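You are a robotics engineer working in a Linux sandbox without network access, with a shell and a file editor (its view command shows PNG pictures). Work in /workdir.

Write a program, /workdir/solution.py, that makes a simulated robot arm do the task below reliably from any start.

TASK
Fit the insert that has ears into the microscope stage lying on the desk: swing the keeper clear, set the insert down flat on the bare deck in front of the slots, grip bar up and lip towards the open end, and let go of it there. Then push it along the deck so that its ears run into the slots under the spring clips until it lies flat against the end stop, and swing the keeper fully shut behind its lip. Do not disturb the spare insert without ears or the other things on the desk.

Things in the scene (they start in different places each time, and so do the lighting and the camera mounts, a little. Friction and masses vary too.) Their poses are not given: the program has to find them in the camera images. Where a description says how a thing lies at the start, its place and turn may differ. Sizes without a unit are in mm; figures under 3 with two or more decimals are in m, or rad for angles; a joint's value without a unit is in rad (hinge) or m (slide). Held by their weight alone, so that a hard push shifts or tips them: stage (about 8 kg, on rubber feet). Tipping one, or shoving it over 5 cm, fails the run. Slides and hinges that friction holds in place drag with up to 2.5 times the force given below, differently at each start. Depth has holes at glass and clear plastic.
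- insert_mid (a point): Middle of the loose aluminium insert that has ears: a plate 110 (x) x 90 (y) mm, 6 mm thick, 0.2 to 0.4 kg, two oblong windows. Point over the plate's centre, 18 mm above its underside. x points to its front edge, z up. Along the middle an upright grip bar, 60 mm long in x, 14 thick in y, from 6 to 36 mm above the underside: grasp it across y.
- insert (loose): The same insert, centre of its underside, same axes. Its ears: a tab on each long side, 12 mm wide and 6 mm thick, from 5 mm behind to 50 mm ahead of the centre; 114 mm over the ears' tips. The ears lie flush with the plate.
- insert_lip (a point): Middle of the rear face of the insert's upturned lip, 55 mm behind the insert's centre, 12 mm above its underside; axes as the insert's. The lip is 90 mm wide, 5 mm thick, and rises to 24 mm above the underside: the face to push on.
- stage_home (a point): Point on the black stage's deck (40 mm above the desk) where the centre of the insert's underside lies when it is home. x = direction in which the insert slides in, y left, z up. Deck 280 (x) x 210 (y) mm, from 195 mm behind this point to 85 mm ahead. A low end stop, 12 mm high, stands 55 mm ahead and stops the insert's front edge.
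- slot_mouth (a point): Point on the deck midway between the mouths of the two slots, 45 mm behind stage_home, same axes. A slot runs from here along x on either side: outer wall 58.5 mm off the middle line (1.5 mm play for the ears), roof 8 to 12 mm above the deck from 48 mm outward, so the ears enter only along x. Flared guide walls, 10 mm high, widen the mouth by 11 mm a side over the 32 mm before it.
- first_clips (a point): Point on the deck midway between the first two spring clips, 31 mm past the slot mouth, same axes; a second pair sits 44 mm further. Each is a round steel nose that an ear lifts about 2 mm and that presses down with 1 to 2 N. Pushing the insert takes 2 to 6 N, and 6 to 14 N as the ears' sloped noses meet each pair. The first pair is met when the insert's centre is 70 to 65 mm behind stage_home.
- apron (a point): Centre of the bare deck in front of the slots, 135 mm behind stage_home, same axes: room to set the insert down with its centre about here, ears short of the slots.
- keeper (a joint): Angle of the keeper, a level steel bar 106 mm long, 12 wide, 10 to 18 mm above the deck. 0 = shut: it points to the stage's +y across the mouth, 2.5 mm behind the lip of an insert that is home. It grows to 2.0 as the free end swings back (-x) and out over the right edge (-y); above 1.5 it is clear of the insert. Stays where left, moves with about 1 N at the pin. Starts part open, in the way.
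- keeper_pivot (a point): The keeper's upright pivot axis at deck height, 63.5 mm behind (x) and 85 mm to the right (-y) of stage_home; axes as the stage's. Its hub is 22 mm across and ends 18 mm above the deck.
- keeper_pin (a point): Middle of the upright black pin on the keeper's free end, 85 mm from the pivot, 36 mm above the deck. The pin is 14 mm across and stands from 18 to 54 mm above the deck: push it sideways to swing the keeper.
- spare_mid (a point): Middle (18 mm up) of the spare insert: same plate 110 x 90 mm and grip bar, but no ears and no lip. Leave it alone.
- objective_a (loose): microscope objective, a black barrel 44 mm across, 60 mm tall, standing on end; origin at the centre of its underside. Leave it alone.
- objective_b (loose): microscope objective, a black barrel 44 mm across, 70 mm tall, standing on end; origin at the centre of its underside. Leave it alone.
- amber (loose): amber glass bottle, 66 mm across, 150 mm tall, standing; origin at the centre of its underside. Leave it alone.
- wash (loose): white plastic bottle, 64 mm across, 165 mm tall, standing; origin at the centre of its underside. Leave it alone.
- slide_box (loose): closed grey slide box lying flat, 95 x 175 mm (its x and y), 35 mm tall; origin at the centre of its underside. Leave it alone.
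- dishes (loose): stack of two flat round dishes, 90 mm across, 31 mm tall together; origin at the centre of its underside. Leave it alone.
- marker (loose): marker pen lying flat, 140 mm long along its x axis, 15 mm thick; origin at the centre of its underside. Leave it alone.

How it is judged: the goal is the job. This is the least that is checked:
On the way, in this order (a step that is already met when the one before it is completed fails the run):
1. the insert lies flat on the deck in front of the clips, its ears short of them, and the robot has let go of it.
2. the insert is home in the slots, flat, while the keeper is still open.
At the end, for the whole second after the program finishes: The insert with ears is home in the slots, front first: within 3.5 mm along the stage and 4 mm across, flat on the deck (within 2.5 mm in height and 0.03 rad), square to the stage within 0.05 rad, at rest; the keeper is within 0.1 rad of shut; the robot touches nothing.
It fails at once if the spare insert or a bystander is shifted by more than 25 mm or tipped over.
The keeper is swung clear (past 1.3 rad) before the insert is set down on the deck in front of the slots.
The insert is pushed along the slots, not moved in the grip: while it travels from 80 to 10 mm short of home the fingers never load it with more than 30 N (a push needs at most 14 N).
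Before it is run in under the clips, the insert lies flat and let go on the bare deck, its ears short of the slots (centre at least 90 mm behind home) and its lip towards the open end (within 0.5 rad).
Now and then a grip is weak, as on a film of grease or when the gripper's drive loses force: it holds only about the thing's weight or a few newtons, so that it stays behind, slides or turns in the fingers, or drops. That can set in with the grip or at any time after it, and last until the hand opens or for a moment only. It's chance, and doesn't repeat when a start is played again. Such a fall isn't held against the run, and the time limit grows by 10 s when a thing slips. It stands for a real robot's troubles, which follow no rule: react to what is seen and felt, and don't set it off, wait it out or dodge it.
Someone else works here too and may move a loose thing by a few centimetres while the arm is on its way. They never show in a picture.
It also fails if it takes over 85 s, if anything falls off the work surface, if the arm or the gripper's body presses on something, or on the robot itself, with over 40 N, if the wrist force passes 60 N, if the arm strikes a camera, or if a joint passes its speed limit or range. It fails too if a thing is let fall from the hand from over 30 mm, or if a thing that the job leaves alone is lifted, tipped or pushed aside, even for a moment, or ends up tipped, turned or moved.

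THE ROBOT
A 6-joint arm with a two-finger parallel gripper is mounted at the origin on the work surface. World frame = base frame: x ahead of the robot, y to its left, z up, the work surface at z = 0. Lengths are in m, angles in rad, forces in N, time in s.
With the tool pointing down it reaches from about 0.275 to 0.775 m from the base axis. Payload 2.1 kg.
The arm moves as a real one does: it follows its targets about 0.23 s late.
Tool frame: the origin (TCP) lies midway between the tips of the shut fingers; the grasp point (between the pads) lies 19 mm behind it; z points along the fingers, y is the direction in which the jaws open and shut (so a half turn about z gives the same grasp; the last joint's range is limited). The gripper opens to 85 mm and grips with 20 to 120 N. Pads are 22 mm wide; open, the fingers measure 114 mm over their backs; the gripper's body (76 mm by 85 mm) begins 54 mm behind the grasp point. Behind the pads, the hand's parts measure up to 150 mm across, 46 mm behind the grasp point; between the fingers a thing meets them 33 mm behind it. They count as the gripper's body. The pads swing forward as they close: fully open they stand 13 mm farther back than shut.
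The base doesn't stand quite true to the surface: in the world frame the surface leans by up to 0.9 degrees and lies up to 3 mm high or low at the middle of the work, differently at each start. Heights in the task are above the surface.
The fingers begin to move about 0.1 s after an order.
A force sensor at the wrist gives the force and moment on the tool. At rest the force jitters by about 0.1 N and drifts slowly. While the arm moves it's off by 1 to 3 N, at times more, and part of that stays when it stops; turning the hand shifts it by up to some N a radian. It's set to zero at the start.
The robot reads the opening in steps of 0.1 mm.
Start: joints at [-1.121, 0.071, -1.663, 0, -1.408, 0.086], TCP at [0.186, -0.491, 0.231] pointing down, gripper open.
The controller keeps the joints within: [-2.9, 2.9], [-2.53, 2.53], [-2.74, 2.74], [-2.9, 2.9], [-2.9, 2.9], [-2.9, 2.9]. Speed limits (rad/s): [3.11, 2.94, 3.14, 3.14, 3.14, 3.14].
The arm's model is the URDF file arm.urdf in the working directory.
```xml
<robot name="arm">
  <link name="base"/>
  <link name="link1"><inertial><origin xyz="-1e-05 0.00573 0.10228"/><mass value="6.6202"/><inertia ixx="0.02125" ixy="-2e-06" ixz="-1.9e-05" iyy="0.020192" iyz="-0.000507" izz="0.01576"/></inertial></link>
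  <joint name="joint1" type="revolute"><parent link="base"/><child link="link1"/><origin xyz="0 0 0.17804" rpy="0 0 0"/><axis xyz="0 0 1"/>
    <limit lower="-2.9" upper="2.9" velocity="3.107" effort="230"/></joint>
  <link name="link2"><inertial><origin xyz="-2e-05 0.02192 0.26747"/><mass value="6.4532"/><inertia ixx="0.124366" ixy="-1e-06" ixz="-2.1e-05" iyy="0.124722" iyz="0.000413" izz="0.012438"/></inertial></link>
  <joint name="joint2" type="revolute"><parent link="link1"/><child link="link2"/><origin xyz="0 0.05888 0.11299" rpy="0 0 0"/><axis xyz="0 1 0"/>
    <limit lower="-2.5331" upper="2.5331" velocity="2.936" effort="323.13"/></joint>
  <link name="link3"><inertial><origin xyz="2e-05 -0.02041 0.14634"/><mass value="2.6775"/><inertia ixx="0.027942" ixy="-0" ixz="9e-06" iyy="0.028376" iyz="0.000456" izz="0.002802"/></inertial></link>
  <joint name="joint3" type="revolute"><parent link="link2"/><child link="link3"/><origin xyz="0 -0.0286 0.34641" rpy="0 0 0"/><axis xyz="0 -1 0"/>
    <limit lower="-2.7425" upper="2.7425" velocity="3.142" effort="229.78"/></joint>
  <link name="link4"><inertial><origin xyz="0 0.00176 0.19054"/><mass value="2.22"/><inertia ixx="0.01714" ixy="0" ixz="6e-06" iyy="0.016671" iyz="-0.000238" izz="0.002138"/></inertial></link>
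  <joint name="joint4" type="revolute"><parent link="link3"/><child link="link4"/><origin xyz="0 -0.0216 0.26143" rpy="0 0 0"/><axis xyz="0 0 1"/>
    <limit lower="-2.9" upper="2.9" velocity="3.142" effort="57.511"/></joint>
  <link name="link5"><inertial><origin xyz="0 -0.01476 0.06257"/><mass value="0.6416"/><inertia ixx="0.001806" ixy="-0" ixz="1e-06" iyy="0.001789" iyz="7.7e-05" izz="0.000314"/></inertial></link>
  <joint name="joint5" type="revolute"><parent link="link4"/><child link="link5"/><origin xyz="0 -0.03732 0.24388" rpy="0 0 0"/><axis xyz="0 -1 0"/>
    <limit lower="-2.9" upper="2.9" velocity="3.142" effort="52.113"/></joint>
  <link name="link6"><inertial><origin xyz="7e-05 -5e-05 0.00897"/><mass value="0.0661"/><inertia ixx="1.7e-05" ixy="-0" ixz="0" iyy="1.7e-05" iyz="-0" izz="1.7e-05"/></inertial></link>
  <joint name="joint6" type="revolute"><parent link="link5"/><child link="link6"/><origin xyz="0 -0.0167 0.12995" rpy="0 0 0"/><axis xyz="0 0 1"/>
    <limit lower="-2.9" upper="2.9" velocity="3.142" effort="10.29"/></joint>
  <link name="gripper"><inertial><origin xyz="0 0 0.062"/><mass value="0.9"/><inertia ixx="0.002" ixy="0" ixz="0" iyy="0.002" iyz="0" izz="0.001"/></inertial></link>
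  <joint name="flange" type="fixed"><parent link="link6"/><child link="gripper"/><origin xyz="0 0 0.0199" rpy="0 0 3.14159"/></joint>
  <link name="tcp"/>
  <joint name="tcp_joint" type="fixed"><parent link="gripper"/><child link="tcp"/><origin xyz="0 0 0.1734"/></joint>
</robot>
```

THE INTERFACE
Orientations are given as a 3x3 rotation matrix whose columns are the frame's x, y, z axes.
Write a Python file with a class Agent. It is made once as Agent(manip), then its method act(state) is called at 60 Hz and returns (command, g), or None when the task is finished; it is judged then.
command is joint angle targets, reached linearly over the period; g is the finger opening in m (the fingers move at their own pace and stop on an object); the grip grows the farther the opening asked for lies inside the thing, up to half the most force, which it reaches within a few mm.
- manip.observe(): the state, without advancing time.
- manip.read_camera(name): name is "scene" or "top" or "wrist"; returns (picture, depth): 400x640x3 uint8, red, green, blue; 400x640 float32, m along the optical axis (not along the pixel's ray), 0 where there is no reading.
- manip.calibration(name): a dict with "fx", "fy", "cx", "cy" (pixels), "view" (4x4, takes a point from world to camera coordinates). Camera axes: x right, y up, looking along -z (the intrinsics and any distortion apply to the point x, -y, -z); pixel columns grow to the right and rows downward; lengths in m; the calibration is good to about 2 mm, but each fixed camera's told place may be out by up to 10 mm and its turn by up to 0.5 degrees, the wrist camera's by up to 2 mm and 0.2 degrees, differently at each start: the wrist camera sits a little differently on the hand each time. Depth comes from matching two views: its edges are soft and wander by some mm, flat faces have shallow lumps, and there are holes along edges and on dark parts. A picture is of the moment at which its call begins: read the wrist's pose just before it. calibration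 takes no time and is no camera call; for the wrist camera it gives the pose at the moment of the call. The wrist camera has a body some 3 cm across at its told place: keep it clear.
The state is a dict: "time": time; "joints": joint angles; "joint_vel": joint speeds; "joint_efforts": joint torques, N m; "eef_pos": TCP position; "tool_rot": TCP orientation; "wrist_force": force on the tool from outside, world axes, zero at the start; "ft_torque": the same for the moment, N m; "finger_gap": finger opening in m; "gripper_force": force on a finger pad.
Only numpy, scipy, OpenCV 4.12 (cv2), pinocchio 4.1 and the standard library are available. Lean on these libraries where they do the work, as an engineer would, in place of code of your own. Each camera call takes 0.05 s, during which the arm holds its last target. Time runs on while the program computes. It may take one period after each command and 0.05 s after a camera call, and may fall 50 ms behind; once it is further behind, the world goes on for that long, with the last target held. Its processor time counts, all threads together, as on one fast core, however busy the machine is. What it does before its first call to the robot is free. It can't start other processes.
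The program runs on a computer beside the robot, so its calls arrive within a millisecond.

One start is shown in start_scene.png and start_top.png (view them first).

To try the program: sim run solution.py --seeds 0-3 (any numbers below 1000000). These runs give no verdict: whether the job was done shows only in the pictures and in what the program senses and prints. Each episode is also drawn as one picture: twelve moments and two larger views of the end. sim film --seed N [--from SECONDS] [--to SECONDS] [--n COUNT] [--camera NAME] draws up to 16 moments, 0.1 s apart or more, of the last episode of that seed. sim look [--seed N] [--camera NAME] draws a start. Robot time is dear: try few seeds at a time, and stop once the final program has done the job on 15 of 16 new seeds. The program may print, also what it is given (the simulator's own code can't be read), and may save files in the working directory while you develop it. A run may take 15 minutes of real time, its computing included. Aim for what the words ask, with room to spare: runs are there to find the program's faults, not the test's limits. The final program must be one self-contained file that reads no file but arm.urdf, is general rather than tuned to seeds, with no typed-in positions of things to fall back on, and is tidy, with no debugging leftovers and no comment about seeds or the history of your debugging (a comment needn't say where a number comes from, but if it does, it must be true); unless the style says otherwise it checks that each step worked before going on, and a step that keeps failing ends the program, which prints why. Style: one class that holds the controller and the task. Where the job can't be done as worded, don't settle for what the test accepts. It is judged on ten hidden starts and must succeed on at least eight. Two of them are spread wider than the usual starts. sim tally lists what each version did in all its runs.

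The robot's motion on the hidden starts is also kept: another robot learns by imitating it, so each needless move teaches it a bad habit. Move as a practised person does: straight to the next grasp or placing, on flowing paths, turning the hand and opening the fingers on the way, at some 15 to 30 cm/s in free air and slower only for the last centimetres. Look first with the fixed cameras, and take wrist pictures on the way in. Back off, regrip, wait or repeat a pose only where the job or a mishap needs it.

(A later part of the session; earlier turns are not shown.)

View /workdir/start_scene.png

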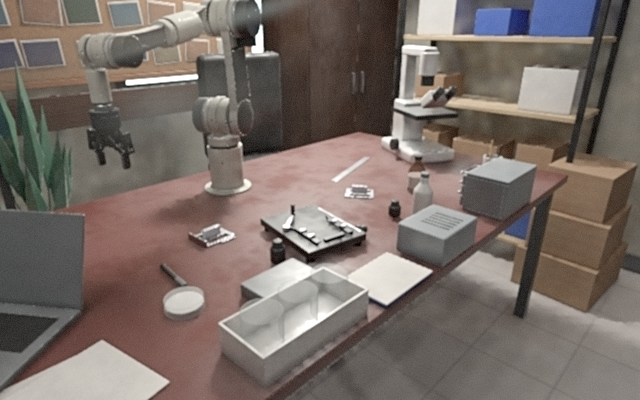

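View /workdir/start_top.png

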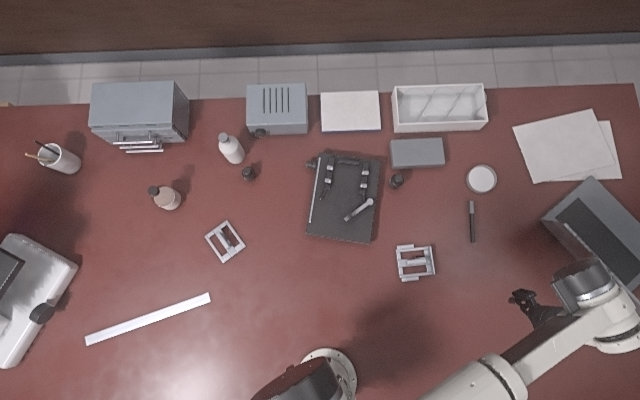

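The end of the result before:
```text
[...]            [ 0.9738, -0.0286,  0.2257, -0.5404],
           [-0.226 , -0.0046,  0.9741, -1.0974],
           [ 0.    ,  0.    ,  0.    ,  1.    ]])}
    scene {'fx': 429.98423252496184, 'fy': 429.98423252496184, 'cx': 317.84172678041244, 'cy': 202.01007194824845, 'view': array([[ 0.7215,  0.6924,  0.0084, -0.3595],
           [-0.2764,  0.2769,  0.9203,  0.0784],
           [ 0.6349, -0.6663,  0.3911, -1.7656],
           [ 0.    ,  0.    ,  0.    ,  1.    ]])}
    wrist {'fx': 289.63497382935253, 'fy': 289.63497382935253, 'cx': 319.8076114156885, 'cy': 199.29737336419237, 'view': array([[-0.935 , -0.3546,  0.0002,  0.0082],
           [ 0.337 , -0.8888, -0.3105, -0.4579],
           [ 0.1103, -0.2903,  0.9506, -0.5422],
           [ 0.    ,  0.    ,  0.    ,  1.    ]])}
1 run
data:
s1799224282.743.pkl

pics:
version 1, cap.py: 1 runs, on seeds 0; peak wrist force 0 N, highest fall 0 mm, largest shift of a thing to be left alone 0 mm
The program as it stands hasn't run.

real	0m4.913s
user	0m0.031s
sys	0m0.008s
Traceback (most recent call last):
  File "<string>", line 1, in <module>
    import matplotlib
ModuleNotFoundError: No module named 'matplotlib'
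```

```bash
cd /workdir; sed -i '/print/d' cap.py; sed -i '/for c in (.top.,.scene.,.wrist.): *$/!b' cap.py; cat cap.py; mv data/*.pkl data/seed0.p; for s in 1 2 3 4 5 6 7 8 9 10 11; do sim run cap.py --seeds $s-$s >/dev/null; mv data/*.pkl data/seed$s.p; done; ls data pics
cat > v.py <<'E'
import pickle,cv2,numpy as np
ims=[]
for s in range(12):
    d=pickle.load(open(f'data/seed{s}.p','rb'))
    ims.append(d['top'][0][0][:,:,::-1])
cv2.imwrite('pics/a.png',np.vstack([np.hstack(ims[i:i+3]) for i in range(0,12,3)]))
E
python v.py
```

View /workdir/pics/a.png

```text
import numpy as np, pickle, os, time
class Agent:
    def __init__(s, m): s.m=m
    def act(s, st):
        d={'st':st}
        for c in ('top','scene','wrist'):
            d[c]=(s.m.read_camera(c), s.m.calibration(c))
        d['top2']=(s.m.read_camera('top'), s.m.calibration('top'))
        n=len(os.listdir('data'))
        pickle.dump(d,open(f'data/s{time.time():.3f}.pkl','wb'))
        return None
data:
seed0.p
seed1.p
seed10.p
seed11.p
seed2.p
seed3.p
seed4.p
seed5.p
seed6.p
seed7.p
seed8.p
seed9.p

pics:
```

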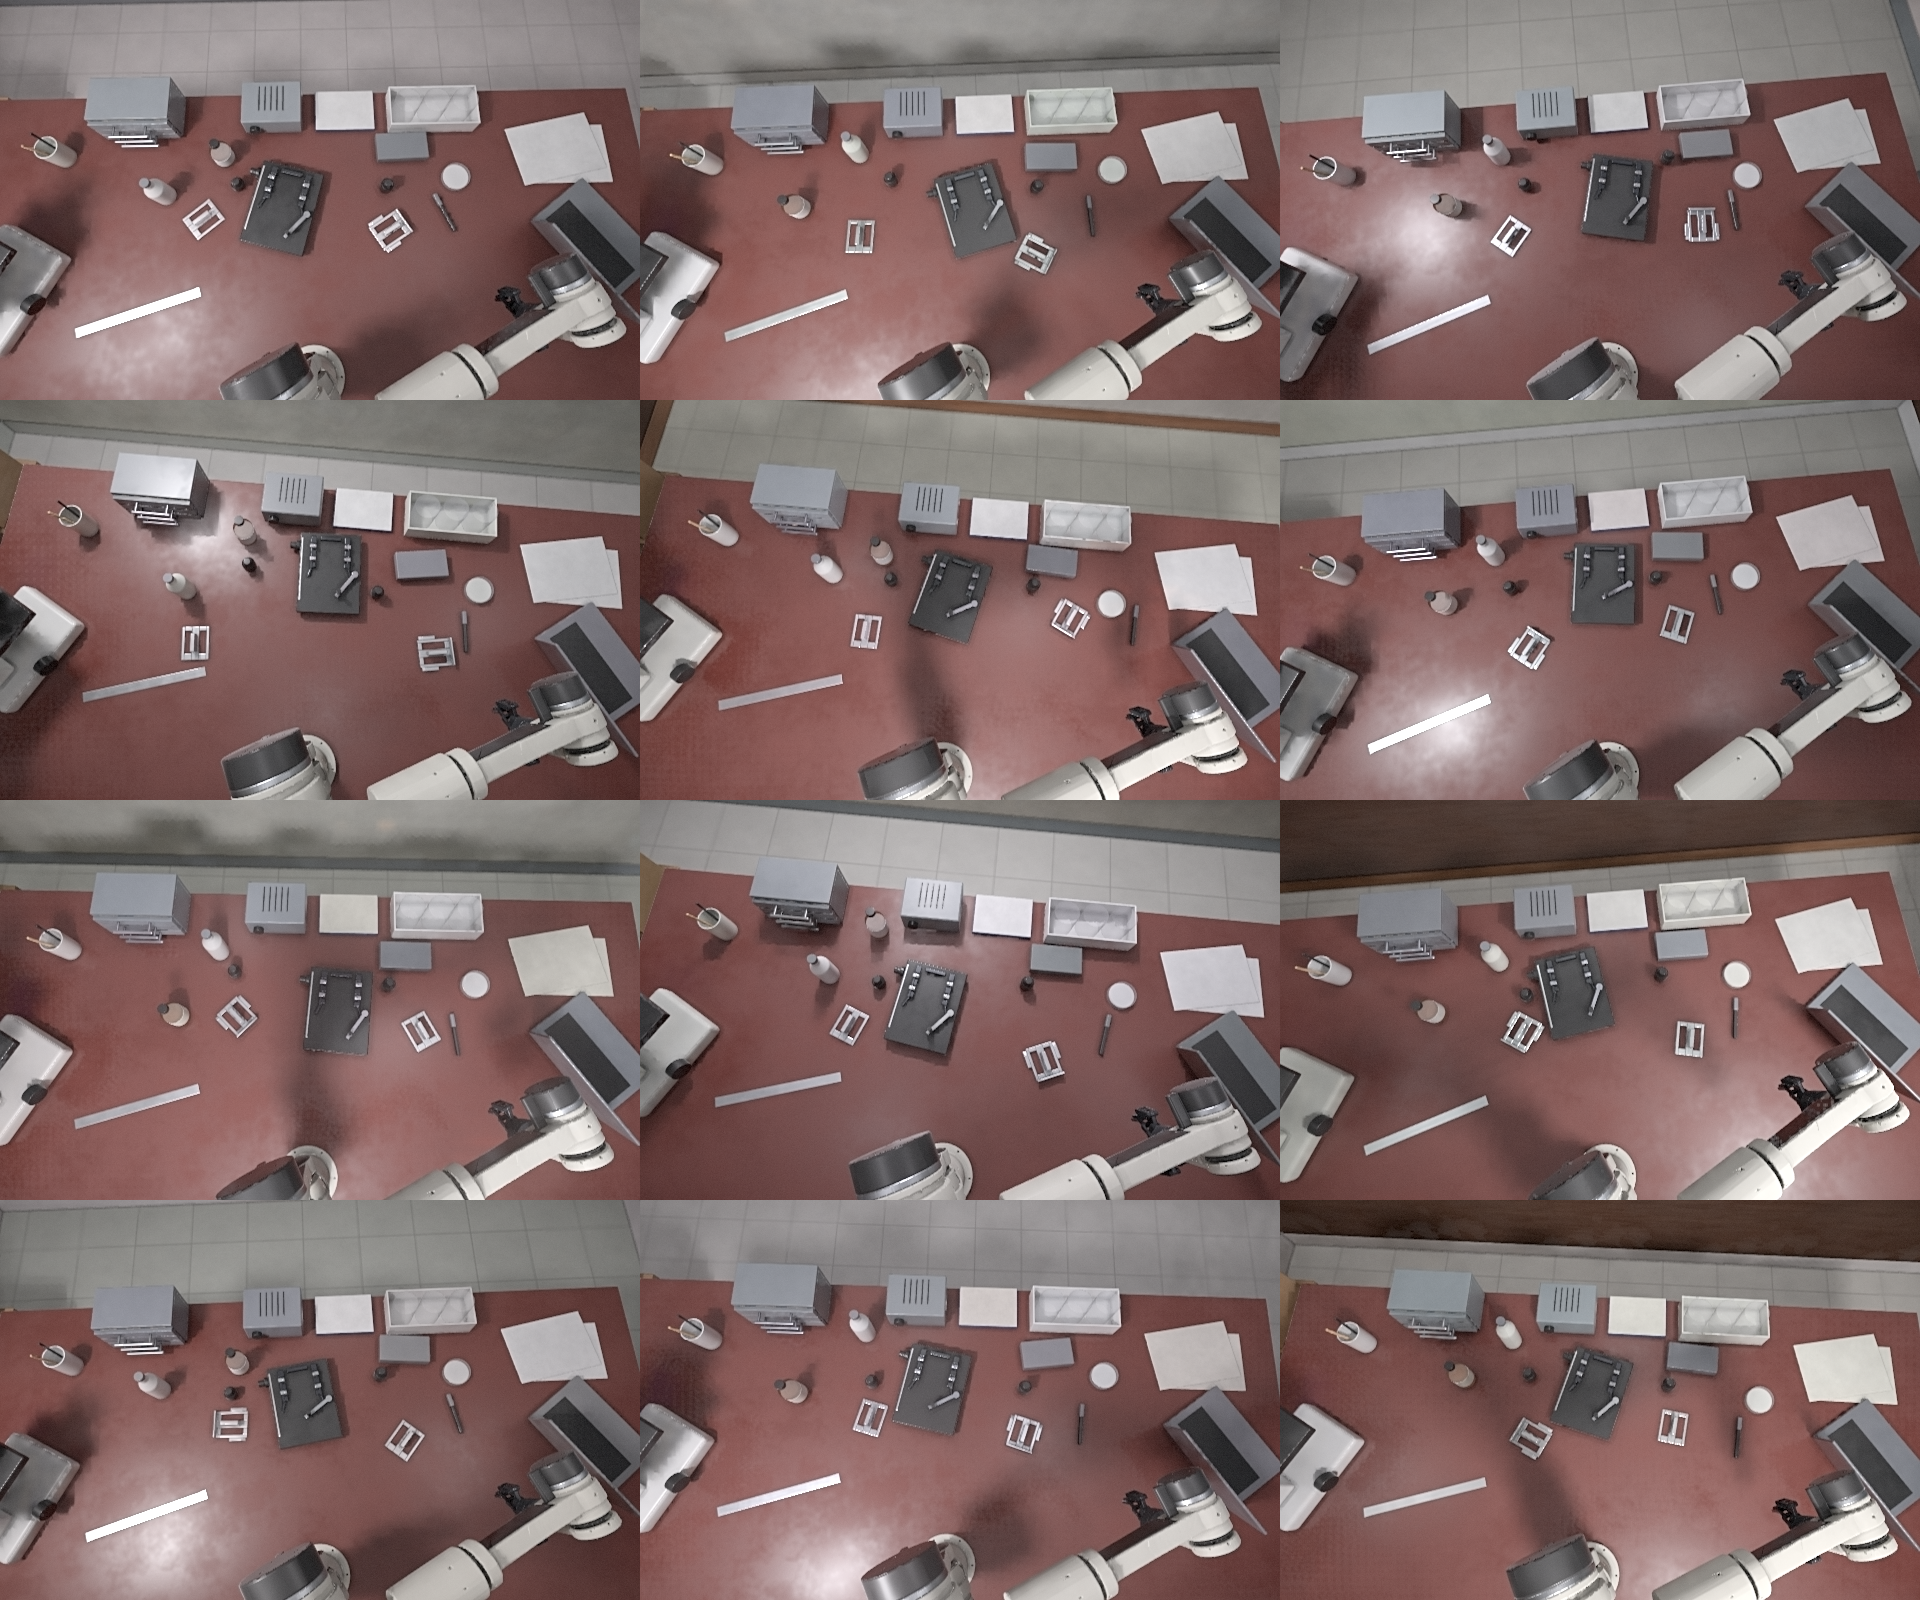

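```bash
cd /workdir; cat > u.py <<'E'
import pickle,cv2,numpy as np
np.set_printoptions(precision=4,suppress=True,linewidth=150)
def cloud(dep,c):
    v,u=np.mgrid[:400,:640]
    p=np.stack([(u-c['cx'])/c['fx']*dep,-(v-c['cy'])/c['fy']*dep,-dep],-1)
    T=np.linalg.inv(c['view'])
    return p@T[:3,:3].T+T[:3,3]
def hcol(z,ok,lo=-.01,hi=.1):
    im=cv2.applyColorMap(np.clip((z-lo)/(hi-lo)*255,0,255).astype(np.uint8),cv2.COLORMAP_TURBO); im[~ok]=0; return im
E
cat > v.py <<'E'
from u import *
rows=[]
for s in (0,8,11):
    d=pickle.load(open(f'data/seed{s}.p','rb'))
    (im,dep),c=d['top']; P=cloud(dep,c)
    a=im[130:280,160:460,::-1]; b=hcol(P[...,2],dep>0)[130:280,160:460]
    rows.append(cv2.resize(np.hstack([a,b]),None,fx=3,fy=3,interpolation=cv2.INTER_NEAREST))
cv2.imwrite('pics/a.png',np.vstack(rows))
d=pickle.load(open(f'data/seed0.p','rb'))
rows=[]
for n in('scene','wrist'):
    (im,dep),c=d[n]; P=cloud(dep,c)
    rows.append(np.hstack([im[...,::-1],hcol(P[...,2],dep>0)]))
    print(n,np.linalg.inv(c['view']))
T=np.eye(4);T[:3,:3]=d['st']['tool_rot'];T[:3,3]=d['st']['eef_pos']
print(np.linalg.inv(T)@np.linalg.inv(d['wrist'][1]['view']))
print(np.linalg.inv(d['top'][1]['view']))
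cv2.imwrite('pics/b.png',np.vstack(rows))
E
python v.py
```

View /workdir/pics/a.png

View /workdir/pics/b.png

```text
scene [[ 0.7215 -0.2764  0.6349  1.402 ]
 [ 0.6924  0.2769 -0.6663 -0.9493]
 [ 0.0084  0.9203  0.3911  0.6214]
 [ 0.      0.      0.      1.    ]]
wrist [[-0.935   0.337   0.1103  0.2218]
 [-0.3546 -0.8888 -0.2903 -0.5614]
 [ 0.0002 -0.3105  0.9506  0.3732]
 [ 0.      0.      0.      1.    ]]
[[-0.0003  0.9507  0.3101  0.0787]
 [ 1.      0.0004 -0.0001 -0.0081]
 [-0.0003  0.3101 -0.9507 -0.1422]
 [ 0.      0.      0.      1.    ]]
[[-0.0268  0.9738 -0.226   0.2775]
 [-0.9996 -0.0286 -0.0046 -0.0484]
 [-0.0109  0.2257  0.9741  1.1907]
 [ 0.      0.      0.      1.    ]]
```

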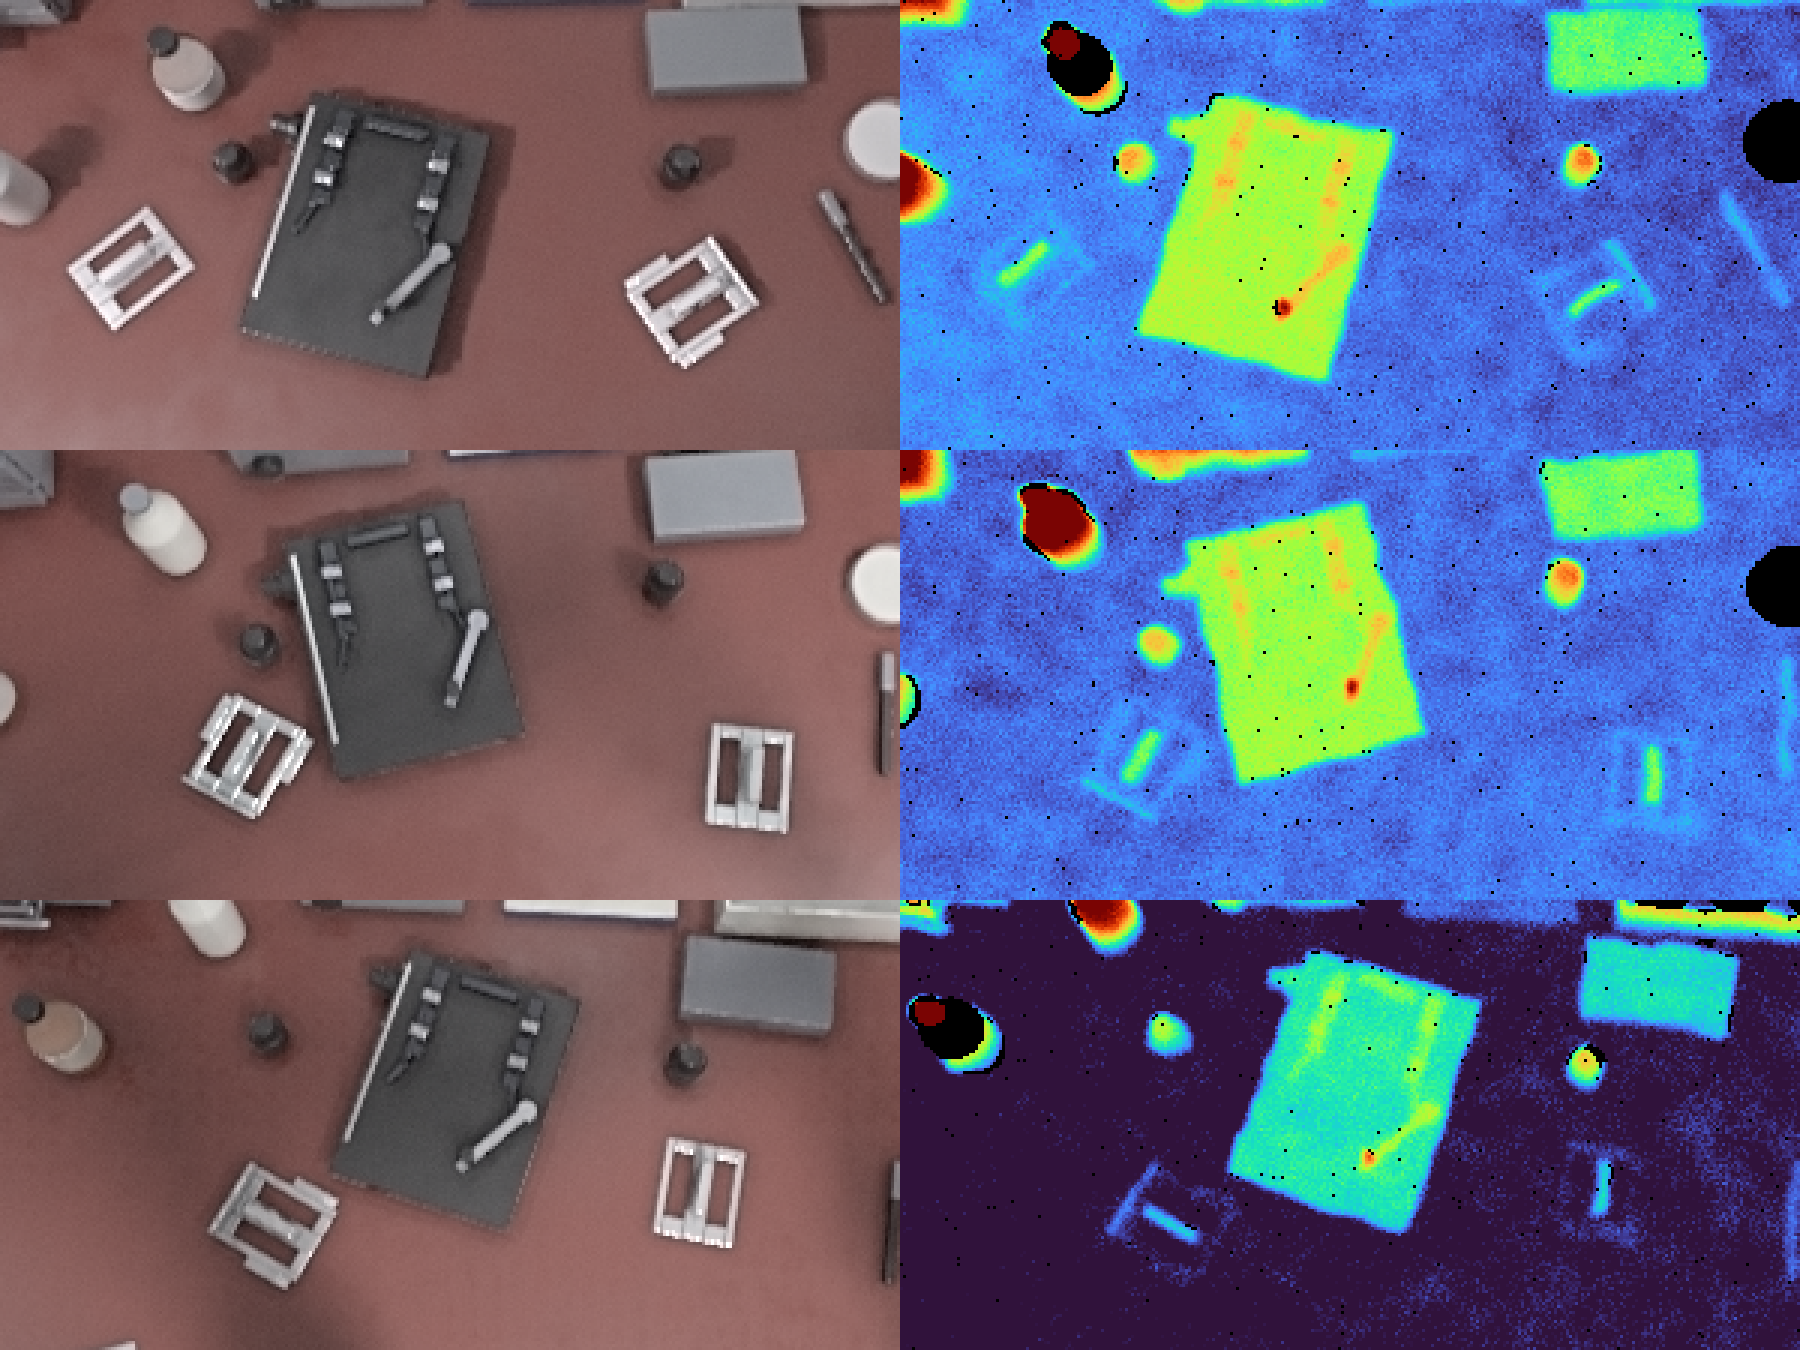

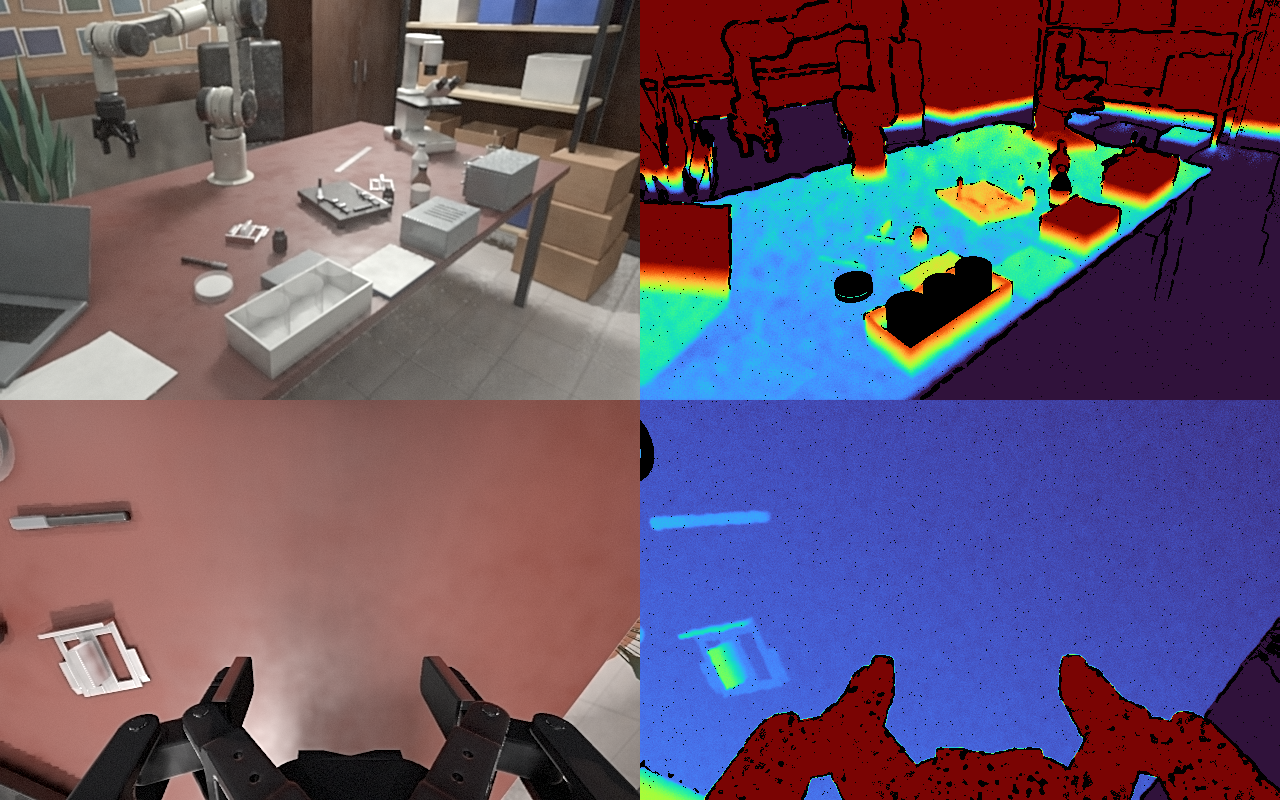

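```bash
cd /workdir; cat > v.py <<'E'
from u import *
def plane(P,ok):
    p=P[ok][::7]; A=np.c_[p[:,:2],np.ones(len(p))]
    c=np.array([0,0,np.median(p[:,2])])
    for t in(.02,.01,.005,.004):
        k=abs(p[:,2]-A@c)<t; c=np.linalg.lstsq(A[k],p[k,2],rcond=None)[0]
    return c,np.std((p[:,2]-A@c)[k])
for s in range(12):
    d=pickle.load(open(f'data/seed{s}.p','rb'))
    o=[]
    for n in('top','wrist','scene'):
        (im,dep),c=d[n]; P=cloud(dep,c)
        ok=(dep>0)&(P[...,0]>.1)&(P[...,0]<.8)&(abs(P[...,1])<.6)&(abs(P[...,2])<.05)
        k,sd=plane(P,ok); o.append(f"{n} slope {k[:2]*57.3} z(.35,-.4)={1e3*k@[.35,-.4,1]:.1f} z(.55,0)={1e3*k@[.55,0,1]:.1f} sd {sd*1e3:.2f}")
    print(s,' | '.join(o))
rows=[]
for s in range(12):
    d=pickle.load(open(f'data/seed{s}.p','rb'))
    (im,dep),c=d['wrist'];rows.append(im[...,::-1])
cv2.imwrite('pics/a.png',np.vstack([np.hstack(rows[i:i+3]) for i in range(0,12,3)]))
d=pickle.load(open(f'data/seed0.p','rb'))
a=d['top'][0][1];b=d['top2'][0][1];k=(a>0)&(b>0);print(np.std((a-b)[150:280,200:450][k[150:280,200:450]]), np.std(cv2.blur(np.where(k,a-b,0),(5,5))[150:280,200:450]))
E
python v.py
```

View /workdir/pics/a.png

```text
0 top slope [-0.1468  0.5803] z(.35,-.4)=1.6 z(.55,0)=5.2 sd 1.98 | wrist slope [0.114  0.6551] z(.35,-.4)=0.8 z(.55,0)=5.8 sd 0.84 | scene slope [-0.3659  0.7642] z(.35,-.4)=16.7 z(.55,0)=20.7 sd 1.89
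1 top slope [-0.8863  0.3792] z(.35,-.4)=-4.5 z(.55,0)=-4.9 sd 2.04 | wrist slope [-0.695   0.1164] z(.35,-.4)=2.6 z(.55,0)=1.0 sd 0.84 | scene slope [-0.5549  0.2662] z(.35,-.4)=-3.4 z(.55,0)=-3.4 sd 1.95
2 top slope [0.3884 0.6806] z(.35,-.4)=0.8 z(.55,0)=6.9 sd 2.01 | wrist slope [0.0667 0.6449] z(.35,-.4)=-4.9 z(.55,0)=-0.1 sd 0.87 | scene slope [0.2785 1.0251] z(.35,-.4)=-6.6 z(.55,0)=1.5 sd 1.95
3 top slope [ 0.7616 -0.0647] z(.35,-.4)=-0.7 z(.55,0)=1.5 sd 2.02 | wrist slope [0.9112 0.414 ] z(.35,-.4)=-6.0 z(.55,0)=0.0 sd 0.87 | scene slope [1.1353 0.0702] z(.35,-.4)=-15.3 z(.55,0)=-10.9 sd 1.95
4 top slope [-0.605  -0.1231] z(.35,-.4)=-2.1 z(.55,0)=-5.1 sd 2.00 | wrist slope [-0.4722 -0.0083] z(.35,-.4)=3.8 z(.55,0)=2.1 sd 0.83 | scene slope [-0.6964 -0.1175] z(.35,-.4)=16.6 z(.55,0)=13.3 sd 1.88
5 top slope [-0.0477  0.775 ] z(.35,-.4)=-8.9 z(.55,0)=-3.7 sd 2.01 | wrist slope [-0.0283  0.82  ] z(.35,-.4)=-6.5 z(.55,0)=-0.9 sd 0.86 | scene slope [-0.1784  0.5854] z(.35,-.4)=-2.2 z(.55,0)=1.3 sd 1.95
6 top slope [-0.5715 -0.2204] z(.35,-.4)=7.1 z(.55,0)=3.6 sd 2.02 | wrist slope [-0.5683  0.3155] z(.35,-.4)=4.4 z(.55,0)=4.6 sd 0.84 | scene slope [-0.3519  0.1709] z(.35,-.4)=1.1 z(.55,0)=1.0 sd 1.91
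7 top slope [0.7518 0.6584] z(.35,-.4)=-4.7 z(.55,0)=2.5 sd 2.01 | wrist slope [0.3189 0.883 ] z(.35,-.4)=-4.7 z(.55,0)=2.6 sd 0.85 | scene slope [0.1584 0.8227] z(.35,-.4)=0.3 z(.55,0)=6.6 sd 1.92
8 top slope [-0.2973 -0.1103] z(.35,-.4)=6.4 z(.55,0)=4.5 sd 1.98 | wrist slope [-0.4108  0.0099] z(.35,-.4)=2.0 z(.55,0)=0.6 sd 0.84 | scene slope [-0.014  -0.3778] z(.35,-.4)=-10.6 z(.55,0)=-13.3 sd 1.95
9 top slope [-0.5073 -0.3453] z(.35,-.4)=3.7 z(.55,0)=-0.5 sd 2.02 | wrist slope [-0.5664 -0.3429] z(.35,-.4)=2.2 z(.55,0)=-2.1 sd 0.84 | scene slope [-0.3124  0.1364] z(.35,-.4)=2.8 z(.55,0)=2.6 sd 1.84
10 top slope [-0.7303  0.7139] z(.35,-.4)=-8.1 z(.55,0)=-5.7 sd 2.02 | wrist slope [-0.4941  0.4448] z(.35,-.4)=-0.5 z(.55,0)=0.8 sd 0.84 | scene slope [-0.3481  0.435 ] z(.35,-.4)=3.6 z(.55,0)=5.4 sd 1.89
11 top slope [ 0.0231 -0.3187] z(.35,-.4)=-9.8 z(.55,0)=-12.0 sd 2.04 | wrist slope [ 0.1705 -0.2256] z(.35,-.4)=-2.9 z(.55,0)=-3.9 sd 0.84 | scene slope [ 0.1393 -0.3404] z(.35,-.4)=-4.5 z(.55,0)=-6.4 sd 1.92
0.003788067 0.0016601913
```

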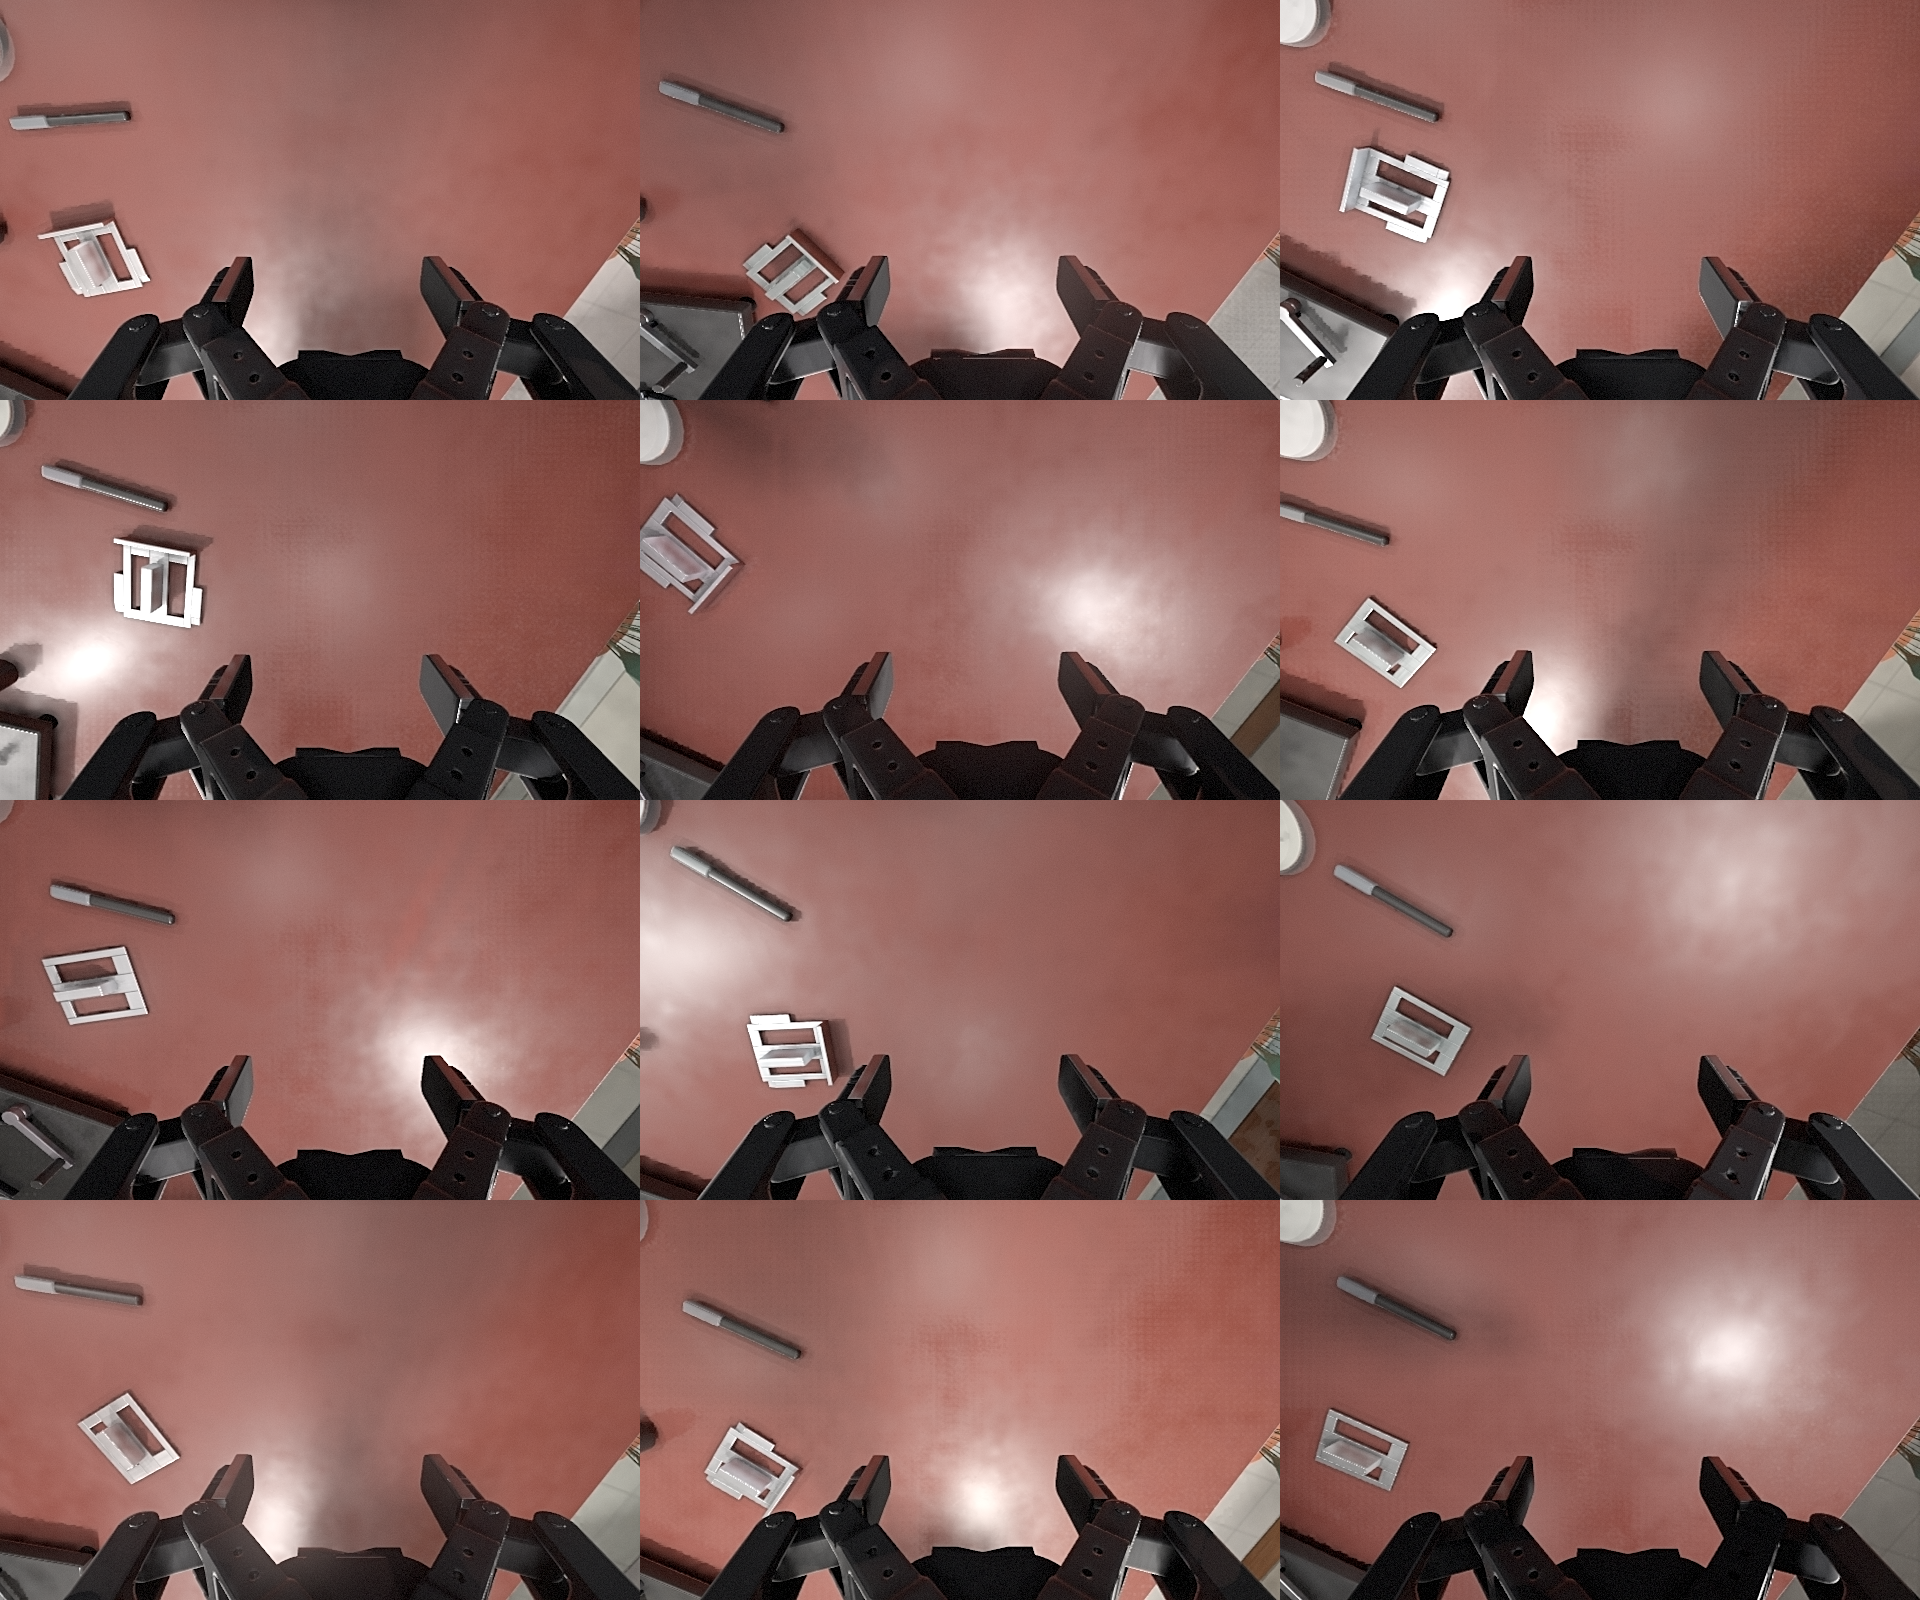

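```bash
cd /workdir; cat > top.py <<'E'
from u import *
import time
MM=1e-3
def mirrored(*bs): return [b for x0,x1,y0,y1,z0,z1 in bs for b in((x0,x1,y0,y1,z0,z1),(x0,x1,-y1,-y0,z0,z1))]
INS=np.array([(-55,55,-12,12,0,6),(-55,-37,-45,45,0,6),(37,55,-45,45,0,6),(-30,30,-7,7,6,36),(-55,-50,-45,45,6,24)]+mirrored((-55,55,35,45,0,6),(-5,50,45,57,0,6)))*MM
STG=np.array([(-195,85,-105,105,0,40),(55,65,-35,35,40,52)]+mirrored((-45,65,48,68,40,52)))*MM
def plane(P):
    p=P[::7]; A=np.c_[p[:,:2],np.ones(len(p))]
    c=np.array([0,0,np.median(p[:,2])])
    for t in(.02,.01,.005,.004):
        k=abs(p[:,2]-A@c)<t; c=np.linalg.lstsq(A[k],p[k,2],rcond=None)[0]
    return c
C=.004; X0,Y0,NX,NY=.15,-.6,190,300
def hmap(p):
    i=np.round((p[:,0]-X0)/C).astype(int); j=np.round((p[:,1]-Y0)/C).astype(int)
    k=(i>=0)&(i<NX)&(j>=0)&(j<NY); f=i[k]*NY+j[k]
    s,n=[cv2.GaussianBlur(np.bincount(f,w,NX*NY).reshape(NX,NY).astype(np.float32),(0,0),.5) for w in(p[k,2],None)]
    return s/np.maximum(n,1e-3)
def match(h,B,yaws,margin,cap):
    h=np.clip(h,-.005,cap); r=int(np.hypot(abs(B[:,:2]).max()+margin,abs(B[:,2:4]).max()+margin)/C)+1
    n=(2*r+1)*4; g=(np.arange(n)-(n-1)/2)*C/4
    T=np.zeros((n,n),np.float32)
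    for b in B: T=np.maximum(T,np.outer((g>b[0])&(g<b[1]),(g>b[2])&(g<b[3]))*np.float32(b[5]))
    M=np.outer((g>B[:,0].min()-margin)&(g<B[:,1].max()+margin),abs(g)<B[:,3].max()+margin).astype(np.float32)
    T,M=[cv2.resize(cv2.GaussianBlur(a,(0,0),4.5),(2*r+1,)*2,interpolation=cv2.INTER_AREA) for a in(T,M)]
    out=[]
    for y in yaws:
        W=cv2.getRotationMatrix2D((r,r),np.degrees(y),1)
        t,m=[cv2.warpAffine(a,W,T.shape) for a in(T,M)]
        c=(cv2.filter2D(h*h,-1,m)-2*cv2.filter2D(h,-1,t*m)+(t*t*m).sum())/m.sum()
        out.append(c)
    out=np.array(out); res=[]
    for _ in range(3):
        k,i,j=np.unravel_index(out.argmin(),out.shape)
        res.append((X0+i*C,Y0+j*C,yaws[k],np.sqrt(out[k,i,j])*1e3,np.sqrt(out[(k+len(yaws)//2)%len(yaws),max(i-3,0):i+4,max(j-3,0):j+4].min())*1e3)); out[:,max(i-15,0):i+15,max(j-15,0):j+15]=1
    return np.array(res)
if __name__=='__main__':
  cv2.setNumThreads(1); ims=[]
  for s in range(12):
    d=pickle.load(open(f'data/seed{s}.p','rb'))
    t=time.time()
    P=np.vstack([cloud(d[n][0][1],d[n][1])[d[n][0][1]>0] for n in('top','top2')])
    P=P[(P[:,0]>.15)&(P[:,0]<.85)&(abs(P[:,1])<.6)]
    c=plane(P); P[:,2]-=P[:,:2]@c[:2]+c[2]
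    h=hmap(P); t1=time.time()
    a=match(h,STG,np.arange(72)*np.pi/36-np.pi,.012,.06);t2=time.time()
    b=match(h,INS,np.arange(48)*np.pi/24-np.pi,.003,.04);t3=time.time()
    print(s,a[0],a[1,3].round(1),b[0],b[1:,3],np.round([t1-t,t2-t1,t3-t2],2))
    im=cv2.resize(hcol(h,h==h,-.005,.06),None,fx=2,fy=2)
    for x,y,w in(a[0,:3],b[0,:3]):
        f=lambda x,y:(int((y-Y0)/C*2),int((x-X0)/C*2))
        cv2.arrowedLine(im,f(x,y),f(x+.09*np.cos(w),y+.09*np.sin(w)),(255,255,255),1)
    ims.append(im[::-1,::-1])
  cv2.imwrite('pics/a.png',np.vstack([np.hstack(ims[i:i+3]) for i in range(0,12,3)]))
E
python top.py
```

View /workdir/pics/a.png

```text
0 [ 0.582   0.084  -0.2618  5.2779 21.5975] 6.0 [ 0.45   -0.256   2.0944  2.5827  4.1521] [3.0876 6.2849] [0.07 0.46 0.28]
1 [ 0.566  -0.04    0.2618  5.4412 22.006 ] 6.4 [ 0.354  -0.252   1.0472  3.0524  4.4074] [3.2785 5.5757] [0.03 0.41 0.28]
2 [ 0.618  -0.1    -0.2618  5.4676 21.6154] 6.6 [ 0.442  -0.36    3.0107  3.649   4.7884] [3.94   6.3182] [0.04 0.45 0.28]
3 [ 0.678  -0.02    0.0873  5.476  18.4956] 6.6 [ 0.386  -0.4     1.7017  2.9436  4.352 ] [3.2177 5.9101] [0.03 0.46 0.29]
4 [ 0.614   0.012  -0.2618  5.3803 22.327 ] 6.4 [ 0.518  -0.388  -0.5236  2.7476  3.8586] [3.0762 6.3142] [0.03 0.45 0.3 ]
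5 [ 0.654  -0.048  -0.0873  5.5122 21.0647] 6.4 [0.41   0.22   2.4871 2.5461 3.604 ] [3.3231 6.3867] [0.04 0.49 0.3 ]
6 [ 0.574  -0.096  -0.0873  4.9078 21.5502] 6.1 [0.494  0.252  0.7854 2.7492 4.2408] [3.4313 5.363 ] [0.03 0.46 0.28]
7 [ 0.566   0.1    -0.1745  5.5361 21.9474] 6.5 [ 0.374  -0.296   0.3927  2.0531  3.1044] [3.3991 6.5256] [0.03 0.45 0.28]
8 [ 0.638   0.056   0.1745  4.8355 22.2363] 6.1 [ 0.47    0.232  -0.5236  2.8548  3.8307] [3.114  6.5607] [0.03 0.41 0.26]
9 [ 0.61    0.048   0.1745  5.3564 21.9157] 6.3 [ 0.498   0.292  -1.5708  2.3988  3.6396] [3.017 5.924] [0.03 0.45 0.3 ]
10 [ 0.618   0.06   -0.1745  5.4848 23.2297] 6.4 [ 0.418  -0.244  -0.2618  2.4826  3.8401] [3.0812 5.9298] [0.03 0.48 0.29]
11 [ 0.622   0.012  -0.2618  5.801  22.3338] 6.7 [ 0.398   0.224  -1.9635  2.8124  4.0691] [3.2688 6.4675] [0.03 0.45 0.29]
```

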